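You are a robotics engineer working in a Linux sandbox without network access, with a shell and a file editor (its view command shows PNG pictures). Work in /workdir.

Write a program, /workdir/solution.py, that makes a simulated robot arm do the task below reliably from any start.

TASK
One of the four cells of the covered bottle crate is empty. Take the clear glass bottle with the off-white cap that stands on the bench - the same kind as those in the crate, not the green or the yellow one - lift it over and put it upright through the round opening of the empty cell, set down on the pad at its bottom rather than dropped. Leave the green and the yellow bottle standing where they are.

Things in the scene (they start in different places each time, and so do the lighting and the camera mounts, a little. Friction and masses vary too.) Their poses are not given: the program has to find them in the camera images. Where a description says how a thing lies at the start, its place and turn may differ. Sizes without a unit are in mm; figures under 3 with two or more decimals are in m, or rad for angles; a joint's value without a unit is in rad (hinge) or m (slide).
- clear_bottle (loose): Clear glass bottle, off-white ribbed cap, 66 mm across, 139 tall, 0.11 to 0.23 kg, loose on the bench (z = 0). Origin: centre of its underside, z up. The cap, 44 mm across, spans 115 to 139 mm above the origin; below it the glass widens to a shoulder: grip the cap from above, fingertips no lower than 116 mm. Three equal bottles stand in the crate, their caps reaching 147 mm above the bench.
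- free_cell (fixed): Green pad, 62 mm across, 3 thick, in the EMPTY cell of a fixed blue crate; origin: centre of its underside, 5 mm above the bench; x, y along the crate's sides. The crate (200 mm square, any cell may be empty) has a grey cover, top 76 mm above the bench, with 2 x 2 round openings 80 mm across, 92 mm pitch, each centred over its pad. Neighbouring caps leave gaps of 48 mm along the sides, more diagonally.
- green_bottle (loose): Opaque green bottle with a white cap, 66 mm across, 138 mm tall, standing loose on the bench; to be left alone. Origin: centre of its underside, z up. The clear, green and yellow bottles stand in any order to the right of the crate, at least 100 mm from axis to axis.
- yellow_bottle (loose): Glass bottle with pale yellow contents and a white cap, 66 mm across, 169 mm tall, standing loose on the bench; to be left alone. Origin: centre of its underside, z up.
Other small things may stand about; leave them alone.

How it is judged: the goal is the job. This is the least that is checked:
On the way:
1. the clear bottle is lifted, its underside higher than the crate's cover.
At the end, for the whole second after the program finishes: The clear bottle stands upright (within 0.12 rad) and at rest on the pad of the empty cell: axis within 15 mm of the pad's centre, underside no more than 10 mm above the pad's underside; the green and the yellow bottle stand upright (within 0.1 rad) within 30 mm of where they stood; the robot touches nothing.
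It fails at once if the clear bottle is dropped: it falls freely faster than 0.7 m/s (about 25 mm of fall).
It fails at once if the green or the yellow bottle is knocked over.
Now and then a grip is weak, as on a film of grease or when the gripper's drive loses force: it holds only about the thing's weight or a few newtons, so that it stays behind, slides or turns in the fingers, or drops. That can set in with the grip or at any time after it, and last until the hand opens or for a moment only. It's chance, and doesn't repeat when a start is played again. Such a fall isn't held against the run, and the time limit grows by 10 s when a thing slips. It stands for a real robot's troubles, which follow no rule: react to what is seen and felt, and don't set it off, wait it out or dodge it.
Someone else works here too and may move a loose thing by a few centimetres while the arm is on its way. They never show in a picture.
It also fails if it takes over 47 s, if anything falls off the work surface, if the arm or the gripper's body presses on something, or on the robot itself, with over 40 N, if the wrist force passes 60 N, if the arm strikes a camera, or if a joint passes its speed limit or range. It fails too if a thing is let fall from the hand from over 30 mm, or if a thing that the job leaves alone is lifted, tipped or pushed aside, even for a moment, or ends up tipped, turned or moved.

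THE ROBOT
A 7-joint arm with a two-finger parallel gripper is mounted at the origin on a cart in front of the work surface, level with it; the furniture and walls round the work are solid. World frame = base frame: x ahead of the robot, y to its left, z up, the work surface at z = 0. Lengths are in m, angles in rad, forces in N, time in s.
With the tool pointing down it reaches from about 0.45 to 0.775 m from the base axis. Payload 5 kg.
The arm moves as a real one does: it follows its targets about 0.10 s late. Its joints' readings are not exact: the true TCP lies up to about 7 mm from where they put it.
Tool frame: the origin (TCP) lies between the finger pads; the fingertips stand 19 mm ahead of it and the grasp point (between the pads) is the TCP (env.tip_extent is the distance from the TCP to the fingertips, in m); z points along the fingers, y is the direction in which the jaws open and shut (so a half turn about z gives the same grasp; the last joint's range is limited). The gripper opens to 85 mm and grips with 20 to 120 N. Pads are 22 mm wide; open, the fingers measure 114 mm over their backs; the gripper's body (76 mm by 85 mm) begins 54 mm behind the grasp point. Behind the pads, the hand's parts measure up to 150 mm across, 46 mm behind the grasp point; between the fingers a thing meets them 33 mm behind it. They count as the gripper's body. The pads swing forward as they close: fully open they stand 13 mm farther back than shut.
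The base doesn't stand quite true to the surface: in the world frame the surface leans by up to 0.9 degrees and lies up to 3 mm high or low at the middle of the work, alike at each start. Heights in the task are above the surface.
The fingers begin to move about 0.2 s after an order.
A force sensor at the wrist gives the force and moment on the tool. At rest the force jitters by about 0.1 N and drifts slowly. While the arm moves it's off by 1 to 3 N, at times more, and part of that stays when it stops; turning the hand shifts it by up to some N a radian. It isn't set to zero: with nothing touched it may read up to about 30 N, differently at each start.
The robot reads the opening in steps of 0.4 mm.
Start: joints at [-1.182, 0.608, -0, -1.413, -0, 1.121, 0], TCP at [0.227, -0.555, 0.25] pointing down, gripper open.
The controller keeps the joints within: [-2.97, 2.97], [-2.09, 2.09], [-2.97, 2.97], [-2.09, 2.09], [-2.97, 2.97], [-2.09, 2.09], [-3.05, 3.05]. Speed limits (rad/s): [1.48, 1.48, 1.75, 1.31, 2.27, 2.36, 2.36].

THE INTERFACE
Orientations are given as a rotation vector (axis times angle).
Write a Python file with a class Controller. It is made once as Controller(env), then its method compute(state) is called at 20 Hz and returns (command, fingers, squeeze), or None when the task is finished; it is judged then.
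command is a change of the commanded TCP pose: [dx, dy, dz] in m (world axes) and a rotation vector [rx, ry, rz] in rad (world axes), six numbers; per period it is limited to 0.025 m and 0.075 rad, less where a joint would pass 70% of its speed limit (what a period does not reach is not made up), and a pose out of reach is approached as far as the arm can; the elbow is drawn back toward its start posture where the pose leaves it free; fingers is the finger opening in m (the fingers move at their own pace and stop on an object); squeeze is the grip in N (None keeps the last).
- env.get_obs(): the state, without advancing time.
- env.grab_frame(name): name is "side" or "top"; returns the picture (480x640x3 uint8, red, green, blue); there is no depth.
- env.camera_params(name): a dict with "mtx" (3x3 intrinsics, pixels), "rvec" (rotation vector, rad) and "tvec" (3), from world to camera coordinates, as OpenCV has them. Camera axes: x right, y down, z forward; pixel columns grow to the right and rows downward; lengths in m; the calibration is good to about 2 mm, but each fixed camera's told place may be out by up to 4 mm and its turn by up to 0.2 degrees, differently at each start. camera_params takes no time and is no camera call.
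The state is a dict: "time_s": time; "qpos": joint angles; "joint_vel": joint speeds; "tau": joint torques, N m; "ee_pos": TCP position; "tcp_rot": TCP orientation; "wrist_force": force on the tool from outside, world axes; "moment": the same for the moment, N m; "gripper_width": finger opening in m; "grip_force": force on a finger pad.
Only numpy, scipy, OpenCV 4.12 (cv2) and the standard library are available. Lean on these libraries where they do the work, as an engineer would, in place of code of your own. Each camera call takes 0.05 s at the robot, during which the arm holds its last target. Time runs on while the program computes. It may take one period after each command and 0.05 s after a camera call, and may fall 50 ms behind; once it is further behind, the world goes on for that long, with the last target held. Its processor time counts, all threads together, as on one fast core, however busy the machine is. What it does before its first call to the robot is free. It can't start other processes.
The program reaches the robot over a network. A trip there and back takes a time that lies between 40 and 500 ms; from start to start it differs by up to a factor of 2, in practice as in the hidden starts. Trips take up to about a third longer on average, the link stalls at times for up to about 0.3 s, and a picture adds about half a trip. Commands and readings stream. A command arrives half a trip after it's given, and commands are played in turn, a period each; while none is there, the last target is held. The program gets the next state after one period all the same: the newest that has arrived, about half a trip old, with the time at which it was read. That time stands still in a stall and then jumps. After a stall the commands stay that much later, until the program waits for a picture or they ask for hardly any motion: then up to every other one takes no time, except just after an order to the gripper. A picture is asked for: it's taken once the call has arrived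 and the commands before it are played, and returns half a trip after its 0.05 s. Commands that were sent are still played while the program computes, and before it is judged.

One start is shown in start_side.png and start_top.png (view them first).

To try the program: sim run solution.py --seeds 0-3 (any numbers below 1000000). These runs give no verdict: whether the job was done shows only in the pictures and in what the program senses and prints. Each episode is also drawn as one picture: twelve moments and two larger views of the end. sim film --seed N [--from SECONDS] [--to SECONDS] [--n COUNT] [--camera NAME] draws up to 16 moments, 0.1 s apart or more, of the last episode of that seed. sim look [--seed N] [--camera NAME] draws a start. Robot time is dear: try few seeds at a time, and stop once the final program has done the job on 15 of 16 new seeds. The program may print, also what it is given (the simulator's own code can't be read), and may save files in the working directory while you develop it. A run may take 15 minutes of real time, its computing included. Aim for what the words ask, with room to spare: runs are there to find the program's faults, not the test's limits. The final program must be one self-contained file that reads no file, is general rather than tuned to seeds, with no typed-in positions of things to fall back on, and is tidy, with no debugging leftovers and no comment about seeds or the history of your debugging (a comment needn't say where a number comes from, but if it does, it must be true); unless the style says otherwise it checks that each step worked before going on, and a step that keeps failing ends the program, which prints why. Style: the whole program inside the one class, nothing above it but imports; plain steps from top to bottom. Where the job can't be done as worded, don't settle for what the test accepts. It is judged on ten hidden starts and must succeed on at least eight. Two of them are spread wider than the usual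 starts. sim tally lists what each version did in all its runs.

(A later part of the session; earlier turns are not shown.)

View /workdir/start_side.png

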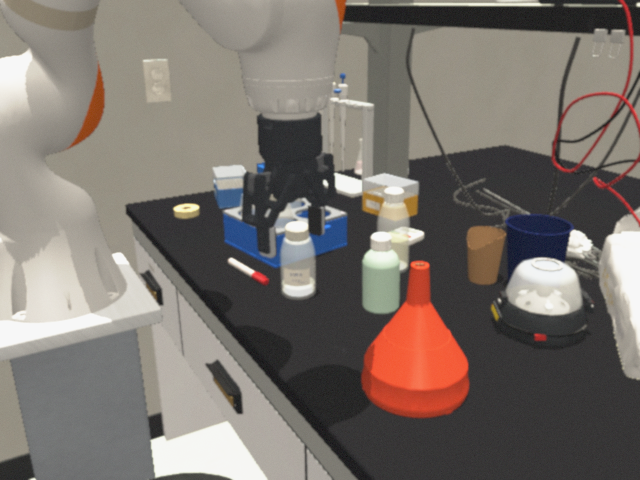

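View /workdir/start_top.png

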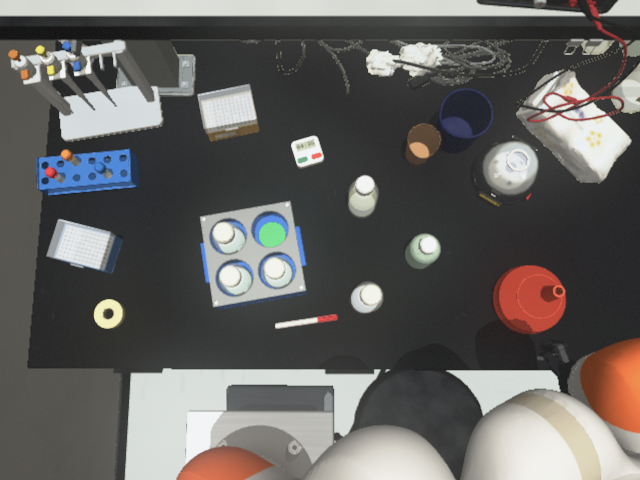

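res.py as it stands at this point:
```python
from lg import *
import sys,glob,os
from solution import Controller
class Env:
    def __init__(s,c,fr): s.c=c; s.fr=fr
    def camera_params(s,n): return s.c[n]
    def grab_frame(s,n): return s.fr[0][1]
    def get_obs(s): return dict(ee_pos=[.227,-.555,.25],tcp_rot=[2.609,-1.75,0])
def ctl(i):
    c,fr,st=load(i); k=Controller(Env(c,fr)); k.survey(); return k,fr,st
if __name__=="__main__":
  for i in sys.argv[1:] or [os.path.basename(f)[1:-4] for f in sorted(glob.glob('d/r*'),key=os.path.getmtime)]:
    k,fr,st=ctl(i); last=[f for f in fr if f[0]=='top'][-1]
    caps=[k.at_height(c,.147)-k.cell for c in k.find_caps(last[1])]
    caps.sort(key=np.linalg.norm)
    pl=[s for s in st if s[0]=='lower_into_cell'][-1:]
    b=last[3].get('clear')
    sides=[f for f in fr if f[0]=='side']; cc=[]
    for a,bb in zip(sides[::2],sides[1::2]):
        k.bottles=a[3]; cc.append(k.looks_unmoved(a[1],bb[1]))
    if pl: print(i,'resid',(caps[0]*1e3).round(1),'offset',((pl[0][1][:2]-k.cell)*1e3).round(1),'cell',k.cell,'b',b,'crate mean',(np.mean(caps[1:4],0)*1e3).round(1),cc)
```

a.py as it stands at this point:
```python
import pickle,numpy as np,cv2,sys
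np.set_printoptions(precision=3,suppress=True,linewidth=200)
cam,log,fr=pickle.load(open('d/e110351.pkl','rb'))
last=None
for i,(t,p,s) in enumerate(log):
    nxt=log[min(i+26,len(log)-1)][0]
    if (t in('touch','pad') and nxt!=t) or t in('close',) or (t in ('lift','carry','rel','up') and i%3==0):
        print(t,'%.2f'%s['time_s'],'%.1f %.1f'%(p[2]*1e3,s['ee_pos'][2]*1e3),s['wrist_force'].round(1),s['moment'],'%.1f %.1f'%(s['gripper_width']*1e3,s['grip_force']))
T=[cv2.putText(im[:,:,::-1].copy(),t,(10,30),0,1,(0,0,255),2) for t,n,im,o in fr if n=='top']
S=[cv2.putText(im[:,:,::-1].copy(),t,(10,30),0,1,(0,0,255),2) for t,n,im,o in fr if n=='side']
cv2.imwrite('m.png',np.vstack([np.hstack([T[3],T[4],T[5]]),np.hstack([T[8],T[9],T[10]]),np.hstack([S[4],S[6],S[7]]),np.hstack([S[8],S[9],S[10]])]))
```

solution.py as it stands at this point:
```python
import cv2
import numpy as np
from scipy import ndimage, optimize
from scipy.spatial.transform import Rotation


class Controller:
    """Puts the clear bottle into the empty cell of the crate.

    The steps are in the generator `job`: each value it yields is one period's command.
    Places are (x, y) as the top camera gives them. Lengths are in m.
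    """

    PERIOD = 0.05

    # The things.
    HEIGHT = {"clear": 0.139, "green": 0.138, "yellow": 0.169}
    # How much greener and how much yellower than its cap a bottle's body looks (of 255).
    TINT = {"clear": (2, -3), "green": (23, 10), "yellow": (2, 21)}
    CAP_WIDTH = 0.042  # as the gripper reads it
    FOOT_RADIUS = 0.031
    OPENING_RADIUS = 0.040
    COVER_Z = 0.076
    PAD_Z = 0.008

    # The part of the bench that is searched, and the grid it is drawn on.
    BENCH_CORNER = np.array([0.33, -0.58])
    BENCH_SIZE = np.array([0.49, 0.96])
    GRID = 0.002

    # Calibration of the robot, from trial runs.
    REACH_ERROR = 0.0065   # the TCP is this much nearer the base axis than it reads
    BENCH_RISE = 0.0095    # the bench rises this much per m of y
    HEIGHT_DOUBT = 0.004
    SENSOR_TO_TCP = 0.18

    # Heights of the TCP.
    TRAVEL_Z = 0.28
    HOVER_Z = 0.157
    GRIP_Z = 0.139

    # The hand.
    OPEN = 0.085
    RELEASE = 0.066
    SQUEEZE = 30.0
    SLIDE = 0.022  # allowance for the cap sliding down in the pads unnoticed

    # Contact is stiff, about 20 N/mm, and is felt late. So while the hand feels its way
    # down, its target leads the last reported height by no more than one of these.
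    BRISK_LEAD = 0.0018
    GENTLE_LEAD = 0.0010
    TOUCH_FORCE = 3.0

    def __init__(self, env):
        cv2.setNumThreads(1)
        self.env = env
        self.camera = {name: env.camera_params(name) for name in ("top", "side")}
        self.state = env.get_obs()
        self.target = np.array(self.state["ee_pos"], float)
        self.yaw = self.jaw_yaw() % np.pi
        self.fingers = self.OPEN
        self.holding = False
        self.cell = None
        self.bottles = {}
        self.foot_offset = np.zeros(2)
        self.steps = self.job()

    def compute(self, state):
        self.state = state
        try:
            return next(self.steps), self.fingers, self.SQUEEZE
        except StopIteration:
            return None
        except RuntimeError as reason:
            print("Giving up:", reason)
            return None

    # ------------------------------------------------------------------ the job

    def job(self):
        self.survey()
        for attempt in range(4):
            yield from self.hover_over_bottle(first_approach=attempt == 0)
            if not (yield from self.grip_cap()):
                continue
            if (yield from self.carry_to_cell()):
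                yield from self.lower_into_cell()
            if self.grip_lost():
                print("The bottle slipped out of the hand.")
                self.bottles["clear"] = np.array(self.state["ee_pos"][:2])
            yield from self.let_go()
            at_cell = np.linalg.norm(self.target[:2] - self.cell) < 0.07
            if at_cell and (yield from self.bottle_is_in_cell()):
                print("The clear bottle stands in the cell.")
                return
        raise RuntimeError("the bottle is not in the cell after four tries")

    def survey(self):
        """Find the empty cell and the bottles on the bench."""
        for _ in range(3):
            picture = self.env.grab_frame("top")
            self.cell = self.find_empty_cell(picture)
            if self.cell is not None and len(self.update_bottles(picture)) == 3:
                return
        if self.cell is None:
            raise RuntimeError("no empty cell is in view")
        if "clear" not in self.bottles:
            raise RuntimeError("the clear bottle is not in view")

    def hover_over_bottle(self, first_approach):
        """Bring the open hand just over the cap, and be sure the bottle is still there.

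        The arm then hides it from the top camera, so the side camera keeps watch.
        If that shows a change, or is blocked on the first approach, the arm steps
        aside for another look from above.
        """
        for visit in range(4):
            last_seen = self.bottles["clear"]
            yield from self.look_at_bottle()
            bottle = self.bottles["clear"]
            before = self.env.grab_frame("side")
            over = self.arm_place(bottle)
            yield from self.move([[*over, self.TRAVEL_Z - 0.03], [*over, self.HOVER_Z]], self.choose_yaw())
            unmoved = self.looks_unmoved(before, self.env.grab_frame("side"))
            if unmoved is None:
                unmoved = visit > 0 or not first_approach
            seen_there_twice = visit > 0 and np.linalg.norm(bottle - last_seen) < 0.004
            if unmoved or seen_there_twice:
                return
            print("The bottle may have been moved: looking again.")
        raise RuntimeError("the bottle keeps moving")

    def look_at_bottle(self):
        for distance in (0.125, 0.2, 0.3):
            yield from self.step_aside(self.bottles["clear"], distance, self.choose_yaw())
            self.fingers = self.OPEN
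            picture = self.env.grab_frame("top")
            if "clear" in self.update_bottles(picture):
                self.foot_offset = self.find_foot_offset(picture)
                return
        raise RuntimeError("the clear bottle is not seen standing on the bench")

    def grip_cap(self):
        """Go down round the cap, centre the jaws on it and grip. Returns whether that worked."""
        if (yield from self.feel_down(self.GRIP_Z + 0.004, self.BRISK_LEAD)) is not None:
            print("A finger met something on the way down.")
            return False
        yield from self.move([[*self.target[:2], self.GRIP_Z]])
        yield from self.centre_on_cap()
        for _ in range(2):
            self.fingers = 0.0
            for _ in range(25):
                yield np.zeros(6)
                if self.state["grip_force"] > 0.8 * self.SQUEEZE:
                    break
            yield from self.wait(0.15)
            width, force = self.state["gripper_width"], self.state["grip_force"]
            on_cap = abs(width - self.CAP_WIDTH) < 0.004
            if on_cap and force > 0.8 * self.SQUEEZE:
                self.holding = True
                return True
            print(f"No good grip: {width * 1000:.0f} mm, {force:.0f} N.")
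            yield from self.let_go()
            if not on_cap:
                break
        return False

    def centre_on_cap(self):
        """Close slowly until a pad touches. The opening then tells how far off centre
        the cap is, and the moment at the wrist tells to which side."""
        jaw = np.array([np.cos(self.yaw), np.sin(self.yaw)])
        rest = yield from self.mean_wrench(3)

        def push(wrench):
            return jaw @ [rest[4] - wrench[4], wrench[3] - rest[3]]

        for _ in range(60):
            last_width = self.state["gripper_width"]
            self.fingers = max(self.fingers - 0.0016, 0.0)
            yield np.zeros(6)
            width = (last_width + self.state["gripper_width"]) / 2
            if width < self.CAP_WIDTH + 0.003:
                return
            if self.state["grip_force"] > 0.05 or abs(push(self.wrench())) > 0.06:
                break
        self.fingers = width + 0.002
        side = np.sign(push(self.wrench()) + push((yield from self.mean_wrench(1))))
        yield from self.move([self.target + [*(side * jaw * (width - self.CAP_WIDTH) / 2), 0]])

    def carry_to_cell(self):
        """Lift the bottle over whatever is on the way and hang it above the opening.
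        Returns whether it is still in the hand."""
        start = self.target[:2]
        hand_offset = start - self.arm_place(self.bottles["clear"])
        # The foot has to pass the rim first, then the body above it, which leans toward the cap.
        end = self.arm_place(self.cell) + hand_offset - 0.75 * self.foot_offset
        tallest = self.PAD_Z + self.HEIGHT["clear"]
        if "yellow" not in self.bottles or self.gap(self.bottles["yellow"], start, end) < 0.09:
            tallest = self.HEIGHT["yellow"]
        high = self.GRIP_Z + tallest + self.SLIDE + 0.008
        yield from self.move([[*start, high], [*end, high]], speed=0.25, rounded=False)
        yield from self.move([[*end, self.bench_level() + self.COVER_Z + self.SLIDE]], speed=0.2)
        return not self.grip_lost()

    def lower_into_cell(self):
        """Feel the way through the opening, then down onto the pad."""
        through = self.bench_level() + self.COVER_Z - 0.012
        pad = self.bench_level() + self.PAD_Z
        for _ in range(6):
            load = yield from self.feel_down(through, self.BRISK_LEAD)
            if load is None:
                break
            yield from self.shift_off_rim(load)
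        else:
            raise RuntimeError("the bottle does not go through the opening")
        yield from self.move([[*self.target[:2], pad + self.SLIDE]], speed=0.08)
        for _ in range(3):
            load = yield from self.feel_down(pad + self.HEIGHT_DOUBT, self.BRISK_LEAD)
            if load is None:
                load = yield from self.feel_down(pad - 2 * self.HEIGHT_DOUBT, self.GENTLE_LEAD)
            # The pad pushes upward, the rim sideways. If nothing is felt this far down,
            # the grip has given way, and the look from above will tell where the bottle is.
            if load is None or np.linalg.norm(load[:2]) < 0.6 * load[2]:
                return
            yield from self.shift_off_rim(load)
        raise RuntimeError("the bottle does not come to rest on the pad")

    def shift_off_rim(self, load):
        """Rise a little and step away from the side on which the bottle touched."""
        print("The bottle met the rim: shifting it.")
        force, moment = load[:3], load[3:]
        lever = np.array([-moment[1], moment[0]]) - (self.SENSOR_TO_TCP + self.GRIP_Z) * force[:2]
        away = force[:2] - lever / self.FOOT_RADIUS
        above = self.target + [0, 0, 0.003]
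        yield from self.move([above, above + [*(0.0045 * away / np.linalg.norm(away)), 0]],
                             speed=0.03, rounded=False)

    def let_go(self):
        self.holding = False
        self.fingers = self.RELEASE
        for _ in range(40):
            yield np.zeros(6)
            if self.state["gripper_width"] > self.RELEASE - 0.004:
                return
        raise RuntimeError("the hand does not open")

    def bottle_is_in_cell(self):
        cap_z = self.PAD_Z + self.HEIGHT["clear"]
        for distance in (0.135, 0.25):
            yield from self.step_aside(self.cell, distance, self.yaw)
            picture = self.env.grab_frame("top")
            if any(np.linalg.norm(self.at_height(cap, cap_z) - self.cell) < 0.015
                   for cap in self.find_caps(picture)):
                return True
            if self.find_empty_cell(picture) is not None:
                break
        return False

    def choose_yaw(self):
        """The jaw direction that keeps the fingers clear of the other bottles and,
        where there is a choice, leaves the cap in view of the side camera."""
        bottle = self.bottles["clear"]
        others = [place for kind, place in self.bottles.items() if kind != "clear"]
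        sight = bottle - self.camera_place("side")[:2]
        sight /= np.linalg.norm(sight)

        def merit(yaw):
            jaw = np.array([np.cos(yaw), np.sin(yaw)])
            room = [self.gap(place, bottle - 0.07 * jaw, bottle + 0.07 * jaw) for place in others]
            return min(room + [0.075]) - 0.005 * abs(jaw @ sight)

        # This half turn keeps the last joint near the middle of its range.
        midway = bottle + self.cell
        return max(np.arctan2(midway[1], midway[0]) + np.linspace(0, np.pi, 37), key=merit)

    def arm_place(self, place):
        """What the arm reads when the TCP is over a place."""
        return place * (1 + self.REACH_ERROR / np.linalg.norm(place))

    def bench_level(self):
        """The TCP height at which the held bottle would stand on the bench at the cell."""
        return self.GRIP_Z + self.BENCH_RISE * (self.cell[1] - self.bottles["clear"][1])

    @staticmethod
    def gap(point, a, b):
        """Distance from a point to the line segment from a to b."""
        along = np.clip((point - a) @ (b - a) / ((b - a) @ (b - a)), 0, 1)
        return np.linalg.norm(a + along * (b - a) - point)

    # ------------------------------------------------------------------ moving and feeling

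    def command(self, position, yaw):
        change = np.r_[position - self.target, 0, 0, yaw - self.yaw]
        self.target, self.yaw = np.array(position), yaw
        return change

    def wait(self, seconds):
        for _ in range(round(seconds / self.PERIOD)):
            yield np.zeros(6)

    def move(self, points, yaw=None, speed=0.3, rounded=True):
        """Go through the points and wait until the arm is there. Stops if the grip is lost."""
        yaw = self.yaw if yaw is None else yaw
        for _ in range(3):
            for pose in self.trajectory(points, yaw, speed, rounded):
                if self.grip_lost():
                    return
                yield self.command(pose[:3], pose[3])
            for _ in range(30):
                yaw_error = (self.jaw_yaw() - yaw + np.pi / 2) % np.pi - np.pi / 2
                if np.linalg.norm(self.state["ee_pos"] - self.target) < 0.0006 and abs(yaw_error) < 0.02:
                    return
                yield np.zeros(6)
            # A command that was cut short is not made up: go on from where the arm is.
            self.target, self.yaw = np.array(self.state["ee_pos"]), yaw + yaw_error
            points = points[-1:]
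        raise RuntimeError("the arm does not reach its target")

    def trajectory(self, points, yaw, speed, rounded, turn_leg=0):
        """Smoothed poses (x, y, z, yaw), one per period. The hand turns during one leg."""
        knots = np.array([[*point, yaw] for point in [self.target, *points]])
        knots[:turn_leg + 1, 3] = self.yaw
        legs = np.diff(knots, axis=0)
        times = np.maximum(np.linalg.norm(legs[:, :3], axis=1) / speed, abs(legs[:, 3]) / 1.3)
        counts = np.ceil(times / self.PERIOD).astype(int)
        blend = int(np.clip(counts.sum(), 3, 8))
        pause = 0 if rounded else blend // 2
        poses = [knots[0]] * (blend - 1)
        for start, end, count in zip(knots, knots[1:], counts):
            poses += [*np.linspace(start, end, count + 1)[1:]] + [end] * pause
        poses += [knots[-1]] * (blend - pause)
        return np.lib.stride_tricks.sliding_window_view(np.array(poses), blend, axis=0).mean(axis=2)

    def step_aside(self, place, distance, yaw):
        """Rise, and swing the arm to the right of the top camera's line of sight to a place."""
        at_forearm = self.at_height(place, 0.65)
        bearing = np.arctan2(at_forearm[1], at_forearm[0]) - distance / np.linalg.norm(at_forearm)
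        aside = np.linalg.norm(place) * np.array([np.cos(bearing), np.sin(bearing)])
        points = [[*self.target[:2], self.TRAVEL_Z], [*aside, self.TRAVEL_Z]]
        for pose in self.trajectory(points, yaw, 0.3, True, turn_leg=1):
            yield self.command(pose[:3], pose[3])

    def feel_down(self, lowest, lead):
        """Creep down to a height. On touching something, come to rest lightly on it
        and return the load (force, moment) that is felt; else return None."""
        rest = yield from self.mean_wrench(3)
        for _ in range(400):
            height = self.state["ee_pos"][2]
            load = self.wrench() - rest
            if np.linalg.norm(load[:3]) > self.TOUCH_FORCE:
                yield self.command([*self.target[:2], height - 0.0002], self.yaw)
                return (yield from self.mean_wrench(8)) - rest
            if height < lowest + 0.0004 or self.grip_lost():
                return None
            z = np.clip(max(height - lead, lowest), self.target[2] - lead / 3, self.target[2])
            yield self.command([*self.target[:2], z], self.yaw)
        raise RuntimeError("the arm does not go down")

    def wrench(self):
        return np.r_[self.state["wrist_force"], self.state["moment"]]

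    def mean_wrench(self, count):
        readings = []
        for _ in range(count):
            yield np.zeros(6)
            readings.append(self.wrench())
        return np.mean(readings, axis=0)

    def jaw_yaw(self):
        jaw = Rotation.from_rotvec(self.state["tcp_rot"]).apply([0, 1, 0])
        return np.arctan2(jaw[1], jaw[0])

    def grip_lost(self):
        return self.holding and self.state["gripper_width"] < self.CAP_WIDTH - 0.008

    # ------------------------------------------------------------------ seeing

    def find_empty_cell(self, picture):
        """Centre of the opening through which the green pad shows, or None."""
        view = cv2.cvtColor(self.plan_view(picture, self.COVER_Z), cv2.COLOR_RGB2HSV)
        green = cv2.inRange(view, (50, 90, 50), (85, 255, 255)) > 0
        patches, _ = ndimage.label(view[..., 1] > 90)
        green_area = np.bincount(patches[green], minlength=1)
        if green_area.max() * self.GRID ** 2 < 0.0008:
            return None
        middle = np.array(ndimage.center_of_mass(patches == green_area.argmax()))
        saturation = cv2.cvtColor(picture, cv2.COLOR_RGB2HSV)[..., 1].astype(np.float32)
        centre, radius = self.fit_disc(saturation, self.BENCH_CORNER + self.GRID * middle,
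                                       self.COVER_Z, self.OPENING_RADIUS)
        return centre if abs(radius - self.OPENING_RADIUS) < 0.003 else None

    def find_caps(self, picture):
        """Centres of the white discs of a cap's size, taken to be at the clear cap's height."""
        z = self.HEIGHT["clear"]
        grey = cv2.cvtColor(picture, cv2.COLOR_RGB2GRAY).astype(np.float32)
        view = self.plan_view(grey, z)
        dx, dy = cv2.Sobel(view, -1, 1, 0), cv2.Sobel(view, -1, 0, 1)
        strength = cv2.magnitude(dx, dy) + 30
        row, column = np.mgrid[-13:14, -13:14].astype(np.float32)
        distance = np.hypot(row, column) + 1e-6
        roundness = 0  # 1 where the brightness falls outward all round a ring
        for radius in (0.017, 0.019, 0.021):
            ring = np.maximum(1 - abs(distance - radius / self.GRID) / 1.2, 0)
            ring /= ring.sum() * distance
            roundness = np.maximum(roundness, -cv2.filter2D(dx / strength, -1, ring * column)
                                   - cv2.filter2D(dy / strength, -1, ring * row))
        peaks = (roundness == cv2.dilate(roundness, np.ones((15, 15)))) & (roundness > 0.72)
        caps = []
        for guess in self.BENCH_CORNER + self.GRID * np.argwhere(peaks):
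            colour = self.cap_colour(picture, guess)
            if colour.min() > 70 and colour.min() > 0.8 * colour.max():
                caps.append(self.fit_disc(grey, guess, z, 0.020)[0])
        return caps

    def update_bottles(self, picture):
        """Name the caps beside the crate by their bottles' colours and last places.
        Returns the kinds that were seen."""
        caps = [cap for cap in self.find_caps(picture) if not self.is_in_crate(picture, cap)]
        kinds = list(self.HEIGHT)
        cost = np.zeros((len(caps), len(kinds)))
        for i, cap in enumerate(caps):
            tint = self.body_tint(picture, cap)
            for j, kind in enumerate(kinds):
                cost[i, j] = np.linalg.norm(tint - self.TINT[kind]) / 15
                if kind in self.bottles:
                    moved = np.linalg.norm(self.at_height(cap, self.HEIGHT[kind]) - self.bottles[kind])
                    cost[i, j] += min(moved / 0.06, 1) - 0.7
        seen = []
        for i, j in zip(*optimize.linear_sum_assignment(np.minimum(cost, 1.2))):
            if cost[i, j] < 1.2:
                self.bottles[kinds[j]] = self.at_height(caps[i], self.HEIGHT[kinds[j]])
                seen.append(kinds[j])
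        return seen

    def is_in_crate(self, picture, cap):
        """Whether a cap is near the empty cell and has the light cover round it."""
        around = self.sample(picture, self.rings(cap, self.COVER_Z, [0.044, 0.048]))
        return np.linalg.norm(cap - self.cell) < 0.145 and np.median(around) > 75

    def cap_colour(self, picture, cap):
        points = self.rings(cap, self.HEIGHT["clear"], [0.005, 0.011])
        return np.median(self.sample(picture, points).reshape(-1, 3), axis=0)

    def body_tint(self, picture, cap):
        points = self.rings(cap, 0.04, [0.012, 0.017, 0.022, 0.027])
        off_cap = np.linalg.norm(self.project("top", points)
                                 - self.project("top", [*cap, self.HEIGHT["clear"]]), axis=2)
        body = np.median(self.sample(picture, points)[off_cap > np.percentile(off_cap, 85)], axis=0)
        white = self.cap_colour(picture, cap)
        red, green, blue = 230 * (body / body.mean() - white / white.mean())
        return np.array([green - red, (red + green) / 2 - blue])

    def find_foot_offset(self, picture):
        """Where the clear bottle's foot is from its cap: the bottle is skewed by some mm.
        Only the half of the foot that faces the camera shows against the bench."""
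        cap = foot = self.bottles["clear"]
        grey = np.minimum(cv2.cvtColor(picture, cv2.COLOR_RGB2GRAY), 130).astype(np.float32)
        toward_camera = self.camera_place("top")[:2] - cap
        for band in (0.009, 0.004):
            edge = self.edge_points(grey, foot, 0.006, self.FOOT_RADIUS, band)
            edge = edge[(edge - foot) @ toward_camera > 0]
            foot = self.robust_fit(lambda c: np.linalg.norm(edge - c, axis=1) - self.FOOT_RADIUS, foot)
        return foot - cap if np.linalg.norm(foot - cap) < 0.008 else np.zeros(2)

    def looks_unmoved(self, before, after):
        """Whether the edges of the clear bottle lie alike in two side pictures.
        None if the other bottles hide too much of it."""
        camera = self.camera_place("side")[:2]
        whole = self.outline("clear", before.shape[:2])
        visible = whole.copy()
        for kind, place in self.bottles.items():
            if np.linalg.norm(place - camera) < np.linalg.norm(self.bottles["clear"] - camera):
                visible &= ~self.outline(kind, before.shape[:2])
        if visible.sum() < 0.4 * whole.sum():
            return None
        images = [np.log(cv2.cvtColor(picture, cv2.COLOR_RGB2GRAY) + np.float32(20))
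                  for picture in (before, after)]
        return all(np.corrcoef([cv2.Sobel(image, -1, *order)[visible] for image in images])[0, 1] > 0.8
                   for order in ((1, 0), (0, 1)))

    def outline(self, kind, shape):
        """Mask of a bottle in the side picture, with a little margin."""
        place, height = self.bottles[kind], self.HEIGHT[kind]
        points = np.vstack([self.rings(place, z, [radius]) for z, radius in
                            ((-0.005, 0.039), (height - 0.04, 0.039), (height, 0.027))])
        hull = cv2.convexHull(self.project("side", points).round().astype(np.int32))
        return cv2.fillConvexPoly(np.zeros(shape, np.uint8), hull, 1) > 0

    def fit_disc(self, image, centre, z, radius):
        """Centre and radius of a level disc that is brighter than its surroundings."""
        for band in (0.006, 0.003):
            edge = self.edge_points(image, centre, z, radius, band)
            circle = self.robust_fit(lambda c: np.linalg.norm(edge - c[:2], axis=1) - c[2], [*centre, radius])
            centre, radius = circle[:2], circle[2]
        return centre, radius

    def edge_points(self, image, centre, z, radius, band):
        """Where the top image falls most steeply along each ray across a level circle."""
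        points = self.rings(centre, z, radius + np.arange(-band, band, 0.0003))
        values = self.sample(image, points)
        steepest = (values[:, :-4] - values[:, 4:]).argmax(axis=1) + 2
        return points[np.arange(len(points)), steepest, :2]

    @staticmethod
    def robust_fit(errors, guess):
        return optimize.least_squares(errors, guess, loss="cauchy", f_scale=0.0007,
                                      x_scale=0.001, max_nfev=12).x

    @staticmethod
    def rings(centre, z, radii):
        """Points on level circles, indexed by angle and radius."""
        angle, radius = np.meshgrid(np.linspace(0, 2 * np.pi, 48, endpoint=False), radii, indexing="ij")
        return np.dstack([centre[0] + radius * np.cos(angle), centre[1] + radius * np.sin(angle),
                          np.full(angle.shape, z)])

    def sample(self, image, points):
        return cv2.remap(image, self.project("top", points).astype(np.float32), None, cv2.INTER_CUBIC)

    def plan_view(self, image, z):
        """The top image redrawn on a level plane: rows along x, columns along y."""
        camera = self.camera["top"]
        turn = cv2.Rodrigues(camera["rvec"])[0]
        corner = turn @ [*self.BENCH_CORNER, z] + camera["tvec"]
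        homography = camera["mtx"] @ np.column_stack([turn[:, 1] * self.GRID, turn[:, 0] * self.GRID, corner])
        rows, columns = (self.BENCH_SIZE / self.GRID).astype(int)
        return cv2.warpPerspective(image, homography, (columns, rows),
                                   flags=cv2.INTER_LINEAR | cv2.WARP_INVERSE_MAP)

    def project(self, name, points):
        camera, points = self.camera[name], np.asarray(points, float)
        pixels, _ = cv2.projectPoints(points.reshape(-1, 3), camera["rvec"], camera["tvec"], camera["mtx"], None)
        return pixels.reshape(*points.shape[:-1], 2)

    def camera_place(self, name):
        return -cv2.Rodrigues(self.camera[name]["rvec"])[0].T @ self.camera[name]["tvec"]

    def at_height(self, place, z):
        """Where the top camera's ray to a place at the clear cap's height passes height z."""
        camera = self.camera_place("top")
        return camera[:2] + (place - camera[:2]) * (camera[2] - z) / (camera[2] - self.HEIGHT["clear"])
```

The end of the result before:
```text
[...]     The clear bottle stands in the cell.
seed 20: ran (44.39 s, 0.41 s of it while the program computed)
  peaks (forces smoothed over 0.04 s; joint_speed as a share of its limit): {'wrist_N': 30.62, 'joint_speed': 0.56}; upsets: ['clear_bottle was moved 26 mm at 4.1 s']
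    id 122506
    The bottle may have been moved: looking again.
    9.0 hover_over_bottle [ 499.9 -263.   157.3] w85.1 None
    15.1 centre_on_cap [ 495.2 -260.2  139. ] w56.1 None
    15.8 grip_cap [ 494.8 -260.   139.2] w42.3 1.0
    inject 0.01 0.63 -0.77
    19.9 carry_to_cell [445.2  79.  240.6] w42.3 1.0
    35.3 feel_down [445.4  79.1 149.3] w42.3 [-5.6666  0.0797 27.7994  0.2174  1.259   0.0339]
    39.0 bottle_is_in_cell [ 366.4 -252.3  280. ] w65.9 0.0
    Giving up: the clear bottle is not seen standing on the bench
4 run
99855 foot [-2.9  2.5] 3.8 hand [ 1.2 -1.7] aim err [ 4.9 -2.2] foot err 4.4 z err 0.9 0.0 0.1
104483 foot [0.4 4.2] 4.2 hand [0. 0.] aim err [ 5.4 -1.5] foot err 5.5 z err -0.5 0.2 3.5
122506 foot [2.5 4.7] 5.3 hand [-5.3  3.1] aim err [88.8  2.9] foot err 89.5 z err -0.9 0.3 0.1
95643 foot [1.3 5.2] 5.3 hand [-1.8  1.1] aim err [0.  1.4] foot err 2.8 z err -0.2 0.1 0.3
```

```bash
cd /workdir; python3 - <<'E'
from res import *
k,fr,st=ctl(122506); show(st,19.9,35.6,7)
T=[f for f in fr if f[0]=='top']; print([f[2] for f in T])
cv2.imwrite('m.png',np.hstack([cv2.resize(f[1][170:340,150:340,::-1],None,fx=3,fy=3,interpolation=cv2.INTER_CUBIC) for f in (T[0],T[3],T[4])]))
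for f in T[3:5]: print([(k.at_height(c,.147)-k.cell)*1e3 for c in k.find_caps(f[1])])
E
```

View /workdir/m.png

```text
feel_dow 19.92 [445.2  79.  240.6] 240.3 [ 4.  -4.  -1.2] [-0.06 -0.06  0.01] 0.0 42.3 30.7
feel_dow 20.25 [445.3  79.  240.2] 238.4 [ 3.9 -3.9 -0.9] [-0.06 -0.06  0.01] 0.0 42.3 30.7
feel_dow 20.62 [445.3  79.  238.4] 236.6 [ 3.9 -4.  -1. ] [-0.06 -0.06  0.  ] 0.0 42.3 30.7
feel_dow 20.97 [445.3  79.  236.7] 234.9 [ 3.9 -4.1 -1. ] [-0.06 -0.07  0.  ] 0.0 42.3 30.7
feel_dow 21.30 [445.3  79.  235.1] 233.3 [ 4.  -3.9 -0.8] [-0.07 -0.07  0.02] 0.0 42.3 30.7
feel_dow 21.66 [445.3  79.  233.5] 231.7 [ 3.7 -4.  -1.2] [-0.05 -0.05  0.02] 0.0 42.3 30.7
feel_dow 22.02 [445.3  79.  231.8] 230.0 [ 3.9 -4.2 -0.9] [-0.06 -0.05  0.  ] 0.0 42.3 30.7
feel_dow 22.37 [445.3  79.  230.2] 228.4 [ 4.  -4.  -0.9] [-0.07 -0.07  0.01] 0.0 42.3 30.7
feel_dow 22.71 [445.3  79.  228.5] 226.7 [ 3.9 -3.8 -1.1] [-0.05 -0.06  0.02] 0.0 42.3 30.7
feel_dow 23.05 [445.3  79.  226.9] 225.1 [ 4.1 -3.8 -1. ] [-0.05 -0.05  0.01] 0.0 42.3 30.7
feel_dow 23.40 [445.3  79.  225.2] 223.4 [ 3.9 -4.  -1. ] [-0.05 -0.07  0.01] 0.0 42.3 30.7
feel_dow 23.58 [445.3  79.  224.3] 222.5 [ 3.8 -4.  -0.9] [-0.04 -0.05  0.01] 0.0 42.3 30.7
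feel_dow 24.11 [445.3  79.  222.6] 220.8 [ 4.  -4.2 -1.1] [-0.04 -0.06  0.01] 0.0 42.3 30.7
feel_dow 24.47 [445.3  79.  221. ] 219.2 [ 4.1 -3.8 -1.1] [-0.06 -0.06  0.01] 0.0 42.3 30.7
feel_dow 24.82 [445.3  79.  219.4] 217.6 [ 3.8 -3.9 -0.9] [-0.05 -0.06  0.01] 0.0 42.3 30.7
feel_dow 25.17 [445.3  79.  217.8] 216.0 [ 3.8 -3.9 -1.3] [-0.06 -0.05  0.02] 0.0 42.3 30.7
feel_dow 25.52 [445.3  79.  216.4] 214.6 [ 4.1 -3.8 -0.7] [-0.05 -0.06  0.02] 0.0 42.3 30.7
feel_dow 25.86 [445.3  79.  215. ] 213.2 [ 3.8 -3.9 -1.1] [-0.07 -0.07  0.01] 0.0 42.3 30.7
feel_dow 26.19 [445.3  79.  213.6] 211.8 [ 3.6 -4.  -0.9] [-0.06 -0.06  0.01] 0.0 42.3 30.7
feel_dow 26.57 [445.3  79.  211.9] 210.1 [ 3.9 -4.  -0.9] [-0.06 -0.06  0.01] 0.0 42.3 30.7
feel_dow 26.91 [445.3  79.  210.4] 208.6 [ 3.9 -4.  -0.7] [-0.05 -0.07  0.  ] 0.0 42.3 30.7
feel_dow 27.26 [445.3  79.  209. ] 207.2 [ 4.  -4.2 -0.7] [-0.06 -0.07  0.01] 0.0 42.3 30.7
feel_dow 27.62 [445.3  79.  207.3] 206.3 [ 3.8 -4.  -0.8] [-0.04 -0.05  0.01] 0.0 42.3 30.7
lower_in 27.97 [445.3  79.  206.2] 201.6 [ 4.  -3.7 -0.9] [-0.06 -0.06  0.01] 0.0 42.3 30.7
lower_in 28.30 [445.3  79.  202. ] 179.4 [ 4.2 -3.8 -1. ] [-0.06 -0.06  0.  ] 0.0 42.3 30.7
lower_in 28.66 [445.3  79.  180.6] 172.3 [ 3.9 -3.9 -0.7] [-0.05 -0.06  0.  ] 0.0 42.3 30.7
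feel_dow 29.02 [445.3  79.  172.3] 172.3 [ 3.7 -3.9 -0.8] [-0.04 -0.07  0.01] 0.0 42.3 30.7
feel_dow 29.36 [445.3  79.  172.1] 170.3 [ 3.8 -3.7 -0.7] [-0.07 -0.07  0.02] 0.0 42.3 30.7
feel_dow 29.72 [445.3  79.  170.2] 168.4 [ 3.9 -4.  -0.8] [-0.06 -0.06  0.01] 0.0 42.3 30.7
feel_dow 30.06 [445.3  79.  168.4] 166.6 [ 3.7 -4.  -0.6] [-0.05 -0.06 -0.01] 0.0 42.3 30.7
feel_dow 30.42 [445.3  79.  166.6] 164.8 [ 3.9 -3.9 -0.6] [-0.06 -0.05 -0.  ] 0.0 42.3 30.7
feel_dow 30.77 [445.3  79.  164.8] 163.0 [ 3.8 -3.9 -0.9] [-0.06 -0.06 -0.  ] 0.0 42.3 30.7
feel_dow 31.10 [445.3  79.  163.1] 161.3 [ 3.8 -3.9 -1.1] [-0.05 -0.05 -0.  ] 0.0 42.3 30.7
feel_dow 31.46 [445.3  79.  161.3] 159.5 [ 3.9 -3.9 -0.9] [-0.06 -0.05  0.  ] 0.0 42.3 30.7
feel_dow 31.82 [445.3  79.  159.5] 157.7 [ 3.9 -3.9 -1. ] [-0.06 -0.06  0.02] 0.0 42.3 30.7
feel_dow 32.17 [445.3  79.  157.8] 156.0 [ 3.7 -4.2 -0.9] [-0.06 -0.06  0.  ] 0.0 42.3 30.7
feel_dow 32.52 [445.3  79.  156. ] 154.3 [ 3.7 -3.8 -0.8] [-0.06 -0.07  0.01] 0.0 42.3 30.7
feel_dow 32.87 [445.3  79.  154.4] 154.3 [ 3.9 -3.9 -1.1] [-0.05 -0.06  0.01] 0.0 42.3 30.7
feel_dow 33.22 [445.3  79.  154.2] 153.2 [ 3.8 -4.  -0.9] [-0.05 -0.04  0.01] 0.0 42.3 30.7
feel_dow 33.57 [445.3  79.  153.2] 152.2 [ 4.  -4.  -0.9] [-0.06 -0.06  0.  ] 0.0 42.3 30.7
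feel_dow 33.91 [445.3  79.  152.2] 151.2 [ 4.  -4.2 -0.9] [-0.06 -0.06 -0.  ] 0.0 42.3 30.7
feel_dow 34.11 [445.3  79.  151.5] 150.5 [ 4.  -4.1 -1. ] [-0.05 -0.07 -0.  ] 0.0 42.3 30.7
feel_dow 34.62 [445.3  79.  150.6] 149.6 [ 3.8 -4.1 -1. ] [-0.05 -0.04  0.  ] 0.0 42.3 30.7
feel_dow 34.97 [445.3  79.  149.6] 148.6 [ 3.3 -4.2  1.8] [-0.03  0.06  0.01] 0.0 42.3 30.9
feel_dow 35.30 [445.4  79.1 149.3] 149.4 [-2.1 -3.8 27.8] [0.19 1.28 0.04] 0.0 42.3 33.3
[0.0, 2.5417, 6.675, 37.7083, 39.0333, 40.1833, 41.2583, 42.525]
[array([-5.785, 91.127]), array([  40.9  , -462.207]), array([ 198.756, -286.695])]
[array([ 198.956, -287.144])]
```

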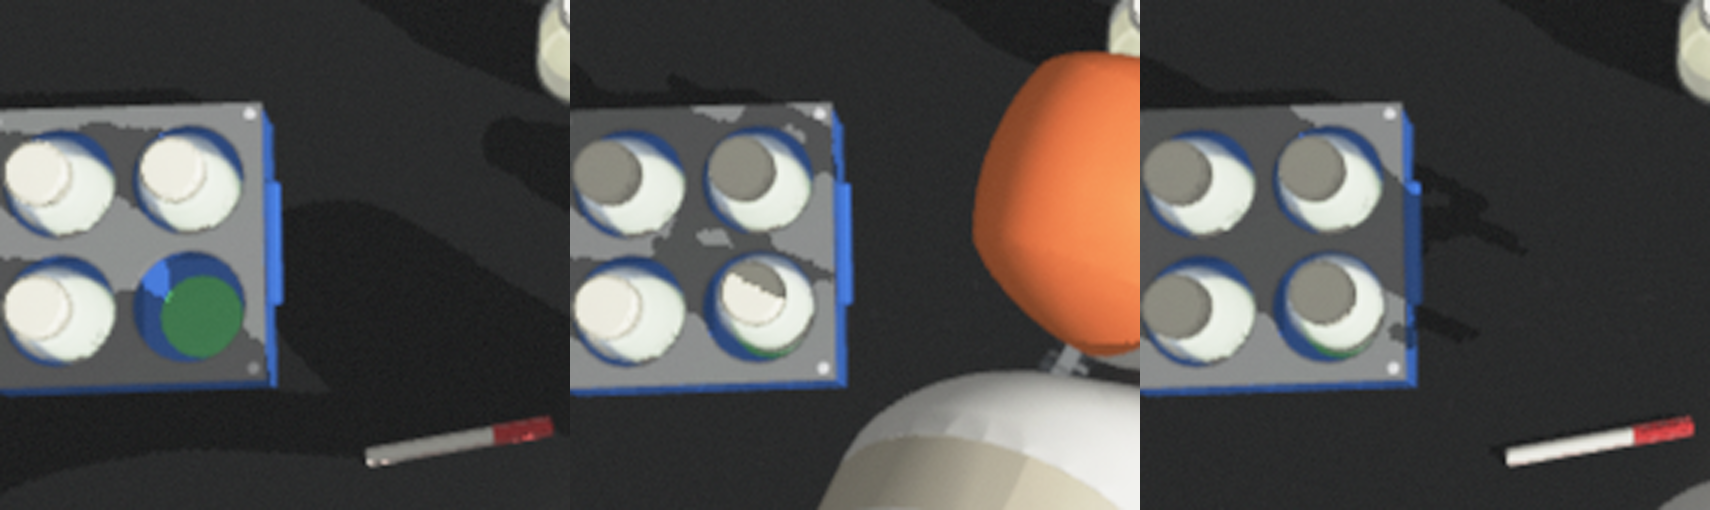

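```bash
cd /workdir; python3 - <<'E'
s=open('solution.py').read()
def R(a,b):
    global s
    assert s.count(a)==1,a
    s=s.replace(a,b)
a=s.index("    def find_caps("); b=s.index("    def update_bottles(")
s=s[:a]+'''    def find_caps(self, picture):
        """Centres of the white discs of a cap's size, taken to be at the clear cap's height."""
        grey = cv2.cvtColor(picture, cv2.COLOR_RGB2GRAY).astype(np.float32)
        roundness = self.roundness(self.plan_view(grey, self.HEIGHT["clear"]))
        peaks = (roundness == cv2.dilate(roundness, np.ones((15, 15)))) & (roundness > self.ROUND)
        caps = []
        for guess in self.BENCH_CORNER + self.GRID * np.argwhere(peaks):
            colour = self.cap_colour(picture, guess)
            if colour.min() < 70 or colour.min() < 0.8 * colour.max():
                continue
            top = self.sample(grey, self.rings(guess, self.HEIGHT["clear"], [0.012]))
            if np.percentile(top, 20) > 190:
                caps.append(self.fit_disc(grey, guess, self.HEIGHT["clear"], 0.020)[0])
            else:
                # In shadow the cap's top and side merge: fit the outline, half way up the cap.
                caps.append(self.fit_disc(grey, guess, self.HEIGHT["clear"] - 0.012, 0.022, any_edge=True)[0])
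        return caps

    def roundness(self, view):
        """How well the edges round each point of a plan view follow a cap's rim, up to 1.
        Bright on dark and dark on bright count alike, as a cap may lie in shadow."""
        slope = cv2.Sobel(view, -1, 1, 0) + 1j * cv2.Sobel(view, -1, 0, 1)
        direction = (slope / (abs(slope) + 20)) ** 2
        row, column = np.mgrid[-13:14, -13:14]
        outward = (column + 1j * row).astype(np.complex64)
        scores = []
        for radius in (0.017, 0.019, 0.021, 0.023):
            weight = np.maximum(1 - abs(abs(outward) - radius / self.GRID) / 1.2, 0)
            ring = weight / weight.sum() * np.exp(2j * np.angle(outward))
            scores.append(cv2.filter2D(direction.real, -1, ring.real) + cv2.filter2D(direction.imag, -1, ring.imag))
        return np.max(scores, axis=0)

'''+s[b:]
R("    CAP_WIDTH =","    ROUND = 0.45\n    CAP_WIDTH =")
R('''    def fit_disc(self, image, centre, z, radius):
        """Centre and radius of a level disc that is brighter than its surroundings."""''','''    def fit_disc(self, image, centre, z, radius, any_edge=False):
        """Centre and radius of a level disc in the top image, from a guess of both."""''')
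R("self.edge_points(image, centre, z, radius, band)","self.edge_points(image, centre, z, radius, band, any_edge)")
R('''radius, band):
        """Where the top image falls most steeply along each ray across a level circle."""''','''radius, band, any_edge=False):
        """Where the top image falls (or, with `any_edge`, changes) most steeply
        along each ray out across a level circle."""''')
R("""        steepest = (values[:, :-4] - values[:, 4:]).argmax(axis=1) + 2
""","""        fall = values[:, :-4] - values[:, 4:]
        steepest = (abs(fall) if any_edge else fall).argmax(axis=1) + 2
""")
R("np.median(around) > 75","np.median(around) > 1.4 * np.median(picture[::8, ::8])")
R("Whether a cap is near the empty cell and has the light cover round it.","Whether a cap is near the empty cell and has the cover, lighter than the bench, round it.")
open('solution.py','w').write(s)
E
mv old/r* d/; cat > ev.py <<'E'
from res import *
T=[];F=[];P=[]
for fn in sorted(glob.glob('d/r*')):
    i=os.path.basename(fn)[1:-4]; c,fr,st=load(i); k=Controller(Env(c,fr)); k.cell=k.find_empty_cell(fr[0][1])
    for n,f in enumerate([f for f in fr if f[0]=='top']):
        im=f[1]; g=cv2.cvtColor(im,cv2.COLOR_RGB2GRAY).astype(np.float32); r=k.roundness(k.plan_view(g,.139))
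        for ij in np.argwhere((r==cv2.dilate(r,np.ones((15,15))))&(r>.4)):
            xy=k.BENCH_CORNER+k.GRID*ij; col=k.cap_colour(im,xy)
            if col.min()<70 or col.min()<.8*col.max(): continue
            u,v=k.project('top',[*xy,.139]).astype(int); p=cv2.getRectSubPix(im[:,:,::-1].copy(),(40,40),(float(u),float(v))); p=cv2.resize(p,(80,80))
            cv2.putText(p,'%.2f'%r[tuple(ij)],(0,12),0,.45,(0,0,255)); P.append((r[tuple(ij)],p))
P.sort(key=lambda x:x[0]); sc=np.array([p[0] for p in P]); print(len(P),np.histogram(sc,np.arange(.4,.95,.05))[0])
Q=[p[1] for p in P if .5<p[0]<.74]; print(len(Q)); Q=Q[::max(1,len(Q)//400+1)]; Q+=[Q[0]*0]*(-len(Q)%22)
cv2.imwrite('m.png',np.vstack([np.hstack(Q[i:i+22]) for i in range(0,len(Q),22)]))
E
python3 ev.py
```

View /workdir/m.png

```text
785 [206  56  32  14   6  23  38 155 201  54]
103
```

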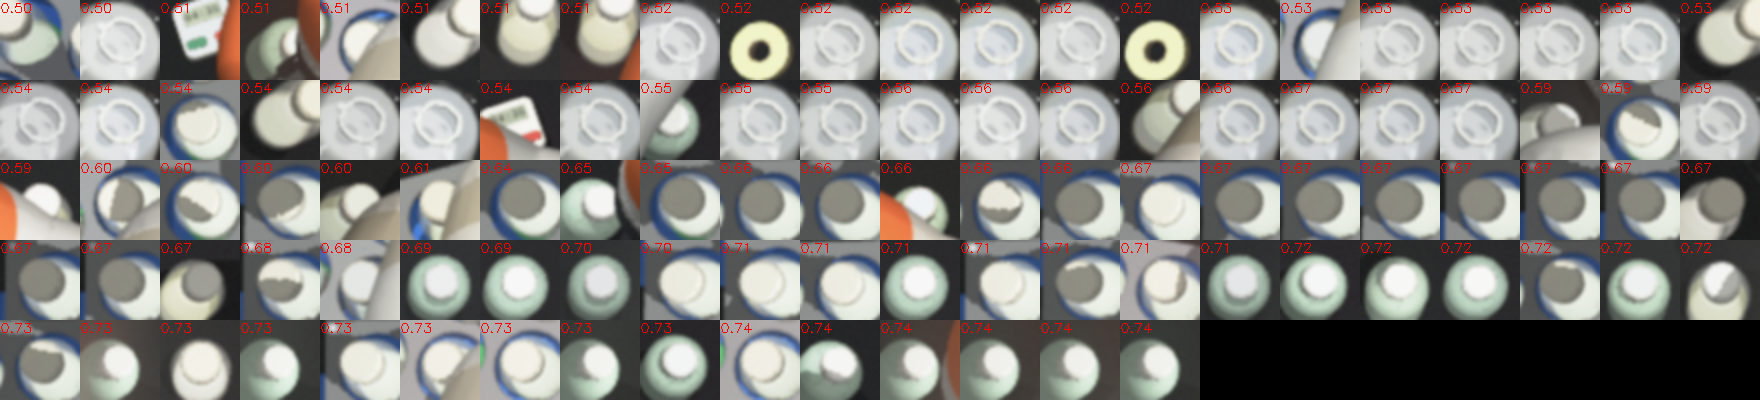

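```bash
cd /workdir; python3 - <<'E'
s=open('solution.py').read()
def R(a,b):
    global s
    assert s.count(a)==1,a
    s=s.replace(a,b)
R("    ROUND = 0.45\n","")
R("np.ones((15, 15)))) & (roundness > self.ROUND)","np.ones((41, 41)))) & (roundness > 0.6)")
a=s.index("    def is_in_crate("); b=s.index("    def cap_colour(")
s=s[:a]+'''    def stands_on_bench(self, picture, cap):
        """Whether dark bench shows round a cap, rather than the crate's cover or the like."""
        around = self.sample(picture, self.rings(cap, self.COVER_Z, [0.044, 0.048])).max(axis=2)
        return np.percentile(around, 25) < 1.4 * np.median(picture[::8, ::8])

'''+s[b:]
R("if not self.is_in_crate(picture, cap)]","if self.stands_on_bench(picture, cap)]")
R("Name the caps beside the crate by","Name the caps on the bench by")
R("        self.survey()\n","        yield from self.survey()\n")
R('''        """Find the empty cell and the bottles on the bench."""
        for _ in range(3):
            picture = self.env.grab_frame("top")
            self.cell = self.find_empty_cell(picture)
            if self.cell is not None and len(self.update_bottles(picture)) == 3:
                return
''','''        """Find the empty cell and the bottles on the bench. If any is missed, swing
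        the arm and its shadow farther away and look again."""
        for look in range(3):
            if look > 0:
                yield from self.move([Rotation.from_rotvec([0, 0, -0.2]).apply(self.target)])
            picture = self.env.grab_frame("top")
            if self.cell is None:
                self.cell = self.find_empty_cell(picture)
            self.update_bottles(picture)
            if self.cell is not None and len(self.bottles) == 3:
                return
''')
R("HOVER_Z = 0.157","HOVER_Z = 0.155")
R("self.feel_down(self.GRIP_Z + 0.004,","self.feel_down(self.GRIP_Z + 0.005,")
R("HEIGHT_DOUBT = 0.004","HEIGHT_DOUBT = 0.003")
R("pad - 2 * self.HEIGHT_DOUBT","pad - 3 * self.HEIGHT_DOUBT")
R("""        yield from self.move([[*end, self.bench_level() + self.COVER_Z + self.SLIDE]], speed=0.2)
""","""        # The rest is done by feel, which is slow: start nearer the rim if time is short.
        margin = self.SLIDE if self.state["time_s"] < self.LATE else 2 * self.HEIGHT_DOUBT
        yield from self.move([[*end, self.bench_level() + self.COVER_Z + margin]], speed=0.2)
""")
R("    PERIOD = 0.05\n","    PERIOD = 0.05\n    LATE = 23.0  # s\n")
R("""            if self.find_empty_cell(picture) is not None:
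                break
        return False
""","""            if self.find_empty_cell(picture) is not None:
                return False
        raise RuntimeError("the pad is covered, but no upright bottle is seen on it")
""")
R("""    def bottle_is_in_cell(self):
""","""    def bottle_is_in_cell(self):
        \"\"\"Lift the hand away and look for a cap over the pad.\"\"\"
""")
open('solution.py','w').write(s)
E
sed -i 's/k.survey()/list(k.survey())/' res.py
cat > ev2.py <<'E'
from res import *
B=[];C=[]
for fn in sorted(glob.glob('d/r*')):
    i=os.path.basename(fn)[1:-4]; k,fr,st=ctl(i); tops=[f for f in fr if f[0]=='top']; out=[]
    b0=dict(k.bottles); ref=tops[1][3]
    err=max(np.linalg.norm(b0[n]-ref[n]) for n in ref)*1e3
    for n,f in enumerate(tops):
        im=f[1]; caps=k.find_caps(im)
        for c in caps:
            v=np.percentile(k.sample(im,k.rings(c,.076,[.044,.048])).max(2),25)/np.median(im[::8,::8])
            (B if min(np.linalg.norm(c-p) for p in k.bottles.values())<.045 else C).append(v)
        s=k.update_bottles(im); nx=tops[min(n+1,len(tops)-1)][3]['clear']
        out.append(''.join(x[0] for x in sorted(s))+('%.1f'%(np.linalg.norm(k.bottles['clear']-nx)*1e3) if 'clear' in s else '')+('*' if any(np.linalg.norm(k.at_height(c,.147)-k.cell)<.015 for c in caps) else ''))
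    print(i,len(b0),'%.1f'%err,out)
print(np.sort(B)[-8:],np.sort(C)[:8])
E
python3 ev2.py
```

```text
102014 3 0.6 ['cgy0.1', 'cgy0.2', '*']
102310 3 0.0 ['cgy0.0', 'cg0.2', 'cg0.1', 'y*']
102674 3 0.4 ['cgy0.1', 'cgy0.1', 'cgy0.1', '*']
104483 3 0.1 ['cgy0.0', 'cgy0.0', 'gy*']
104720 3 0.5 ['cgy0.2', 'c0.2', 'c0.0', 'gy', '*', 'gy*']
106146 3 0.0 ['cgy0.0', 'gy', 'cgy6.4', 'gy', 'cgy0.0', '*']
106417 3 0.0 ['cgy0.0', 'cgy0.1', 'cy0.0', 'g*']
107767 3 0.1 ['cgy0.1', 'cgy0.1', 'cgy0.0', 'y', 'cg0.1', 'cg0.0', 'y*']
108935 3 0.0 ['cgy0.0', 'cgy0.0', 'cgy0.0', 'y*']
110351 3 0.4 ['cgy0.0', 'cgy0.1', 'gy*', 'gy*', 'gy*']
115083 3 0.1 ['cgy0.1', 'cgy0.0', 'cg457.4*']
119414 3 0.4 ['cgy0.2', 'cy0.2', 'g*']
122506 3 0.0 ['cgy0.0', 'cgy0.0', 'cgy0.0', 'cy443.0', 'cy445.2*', 'cgy445.6', 'cgy445.1*', 'gy*']
127367 3 0.6 ['cgy0.1', 'cgy1.1', '*']
132510 3 0.0 ['cgy0.0', 'cgy0.0', '*']
132650 3 1.0 ['cgy0.1', 'cgy0.1', 'cg0.1', 'y*']
95643 3 0.0 ['cgy0.0', 'cgy0.0', 'cgy0.2', '*']
96716 3 5.4 ['cgy0.0', 'cgy0.7', '*']
97082 3 0.0 ['cgy0.0', 'cy0.0', 'cy0.0', 'g*']
97955 3 0.1 ['cgy0.1', 'cg0.0', 'cg0.1', 'cg0.3', 'gy*']
99855 3 0.1 ['cgy0.1', 'cy0.0', 'g*']
[0.953 0.953 0.963 1.025 1.035 1.137 1.203 1.466] [0.594 0.91  0.921 0.921 0.931 0.94  1.    1.012]
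```

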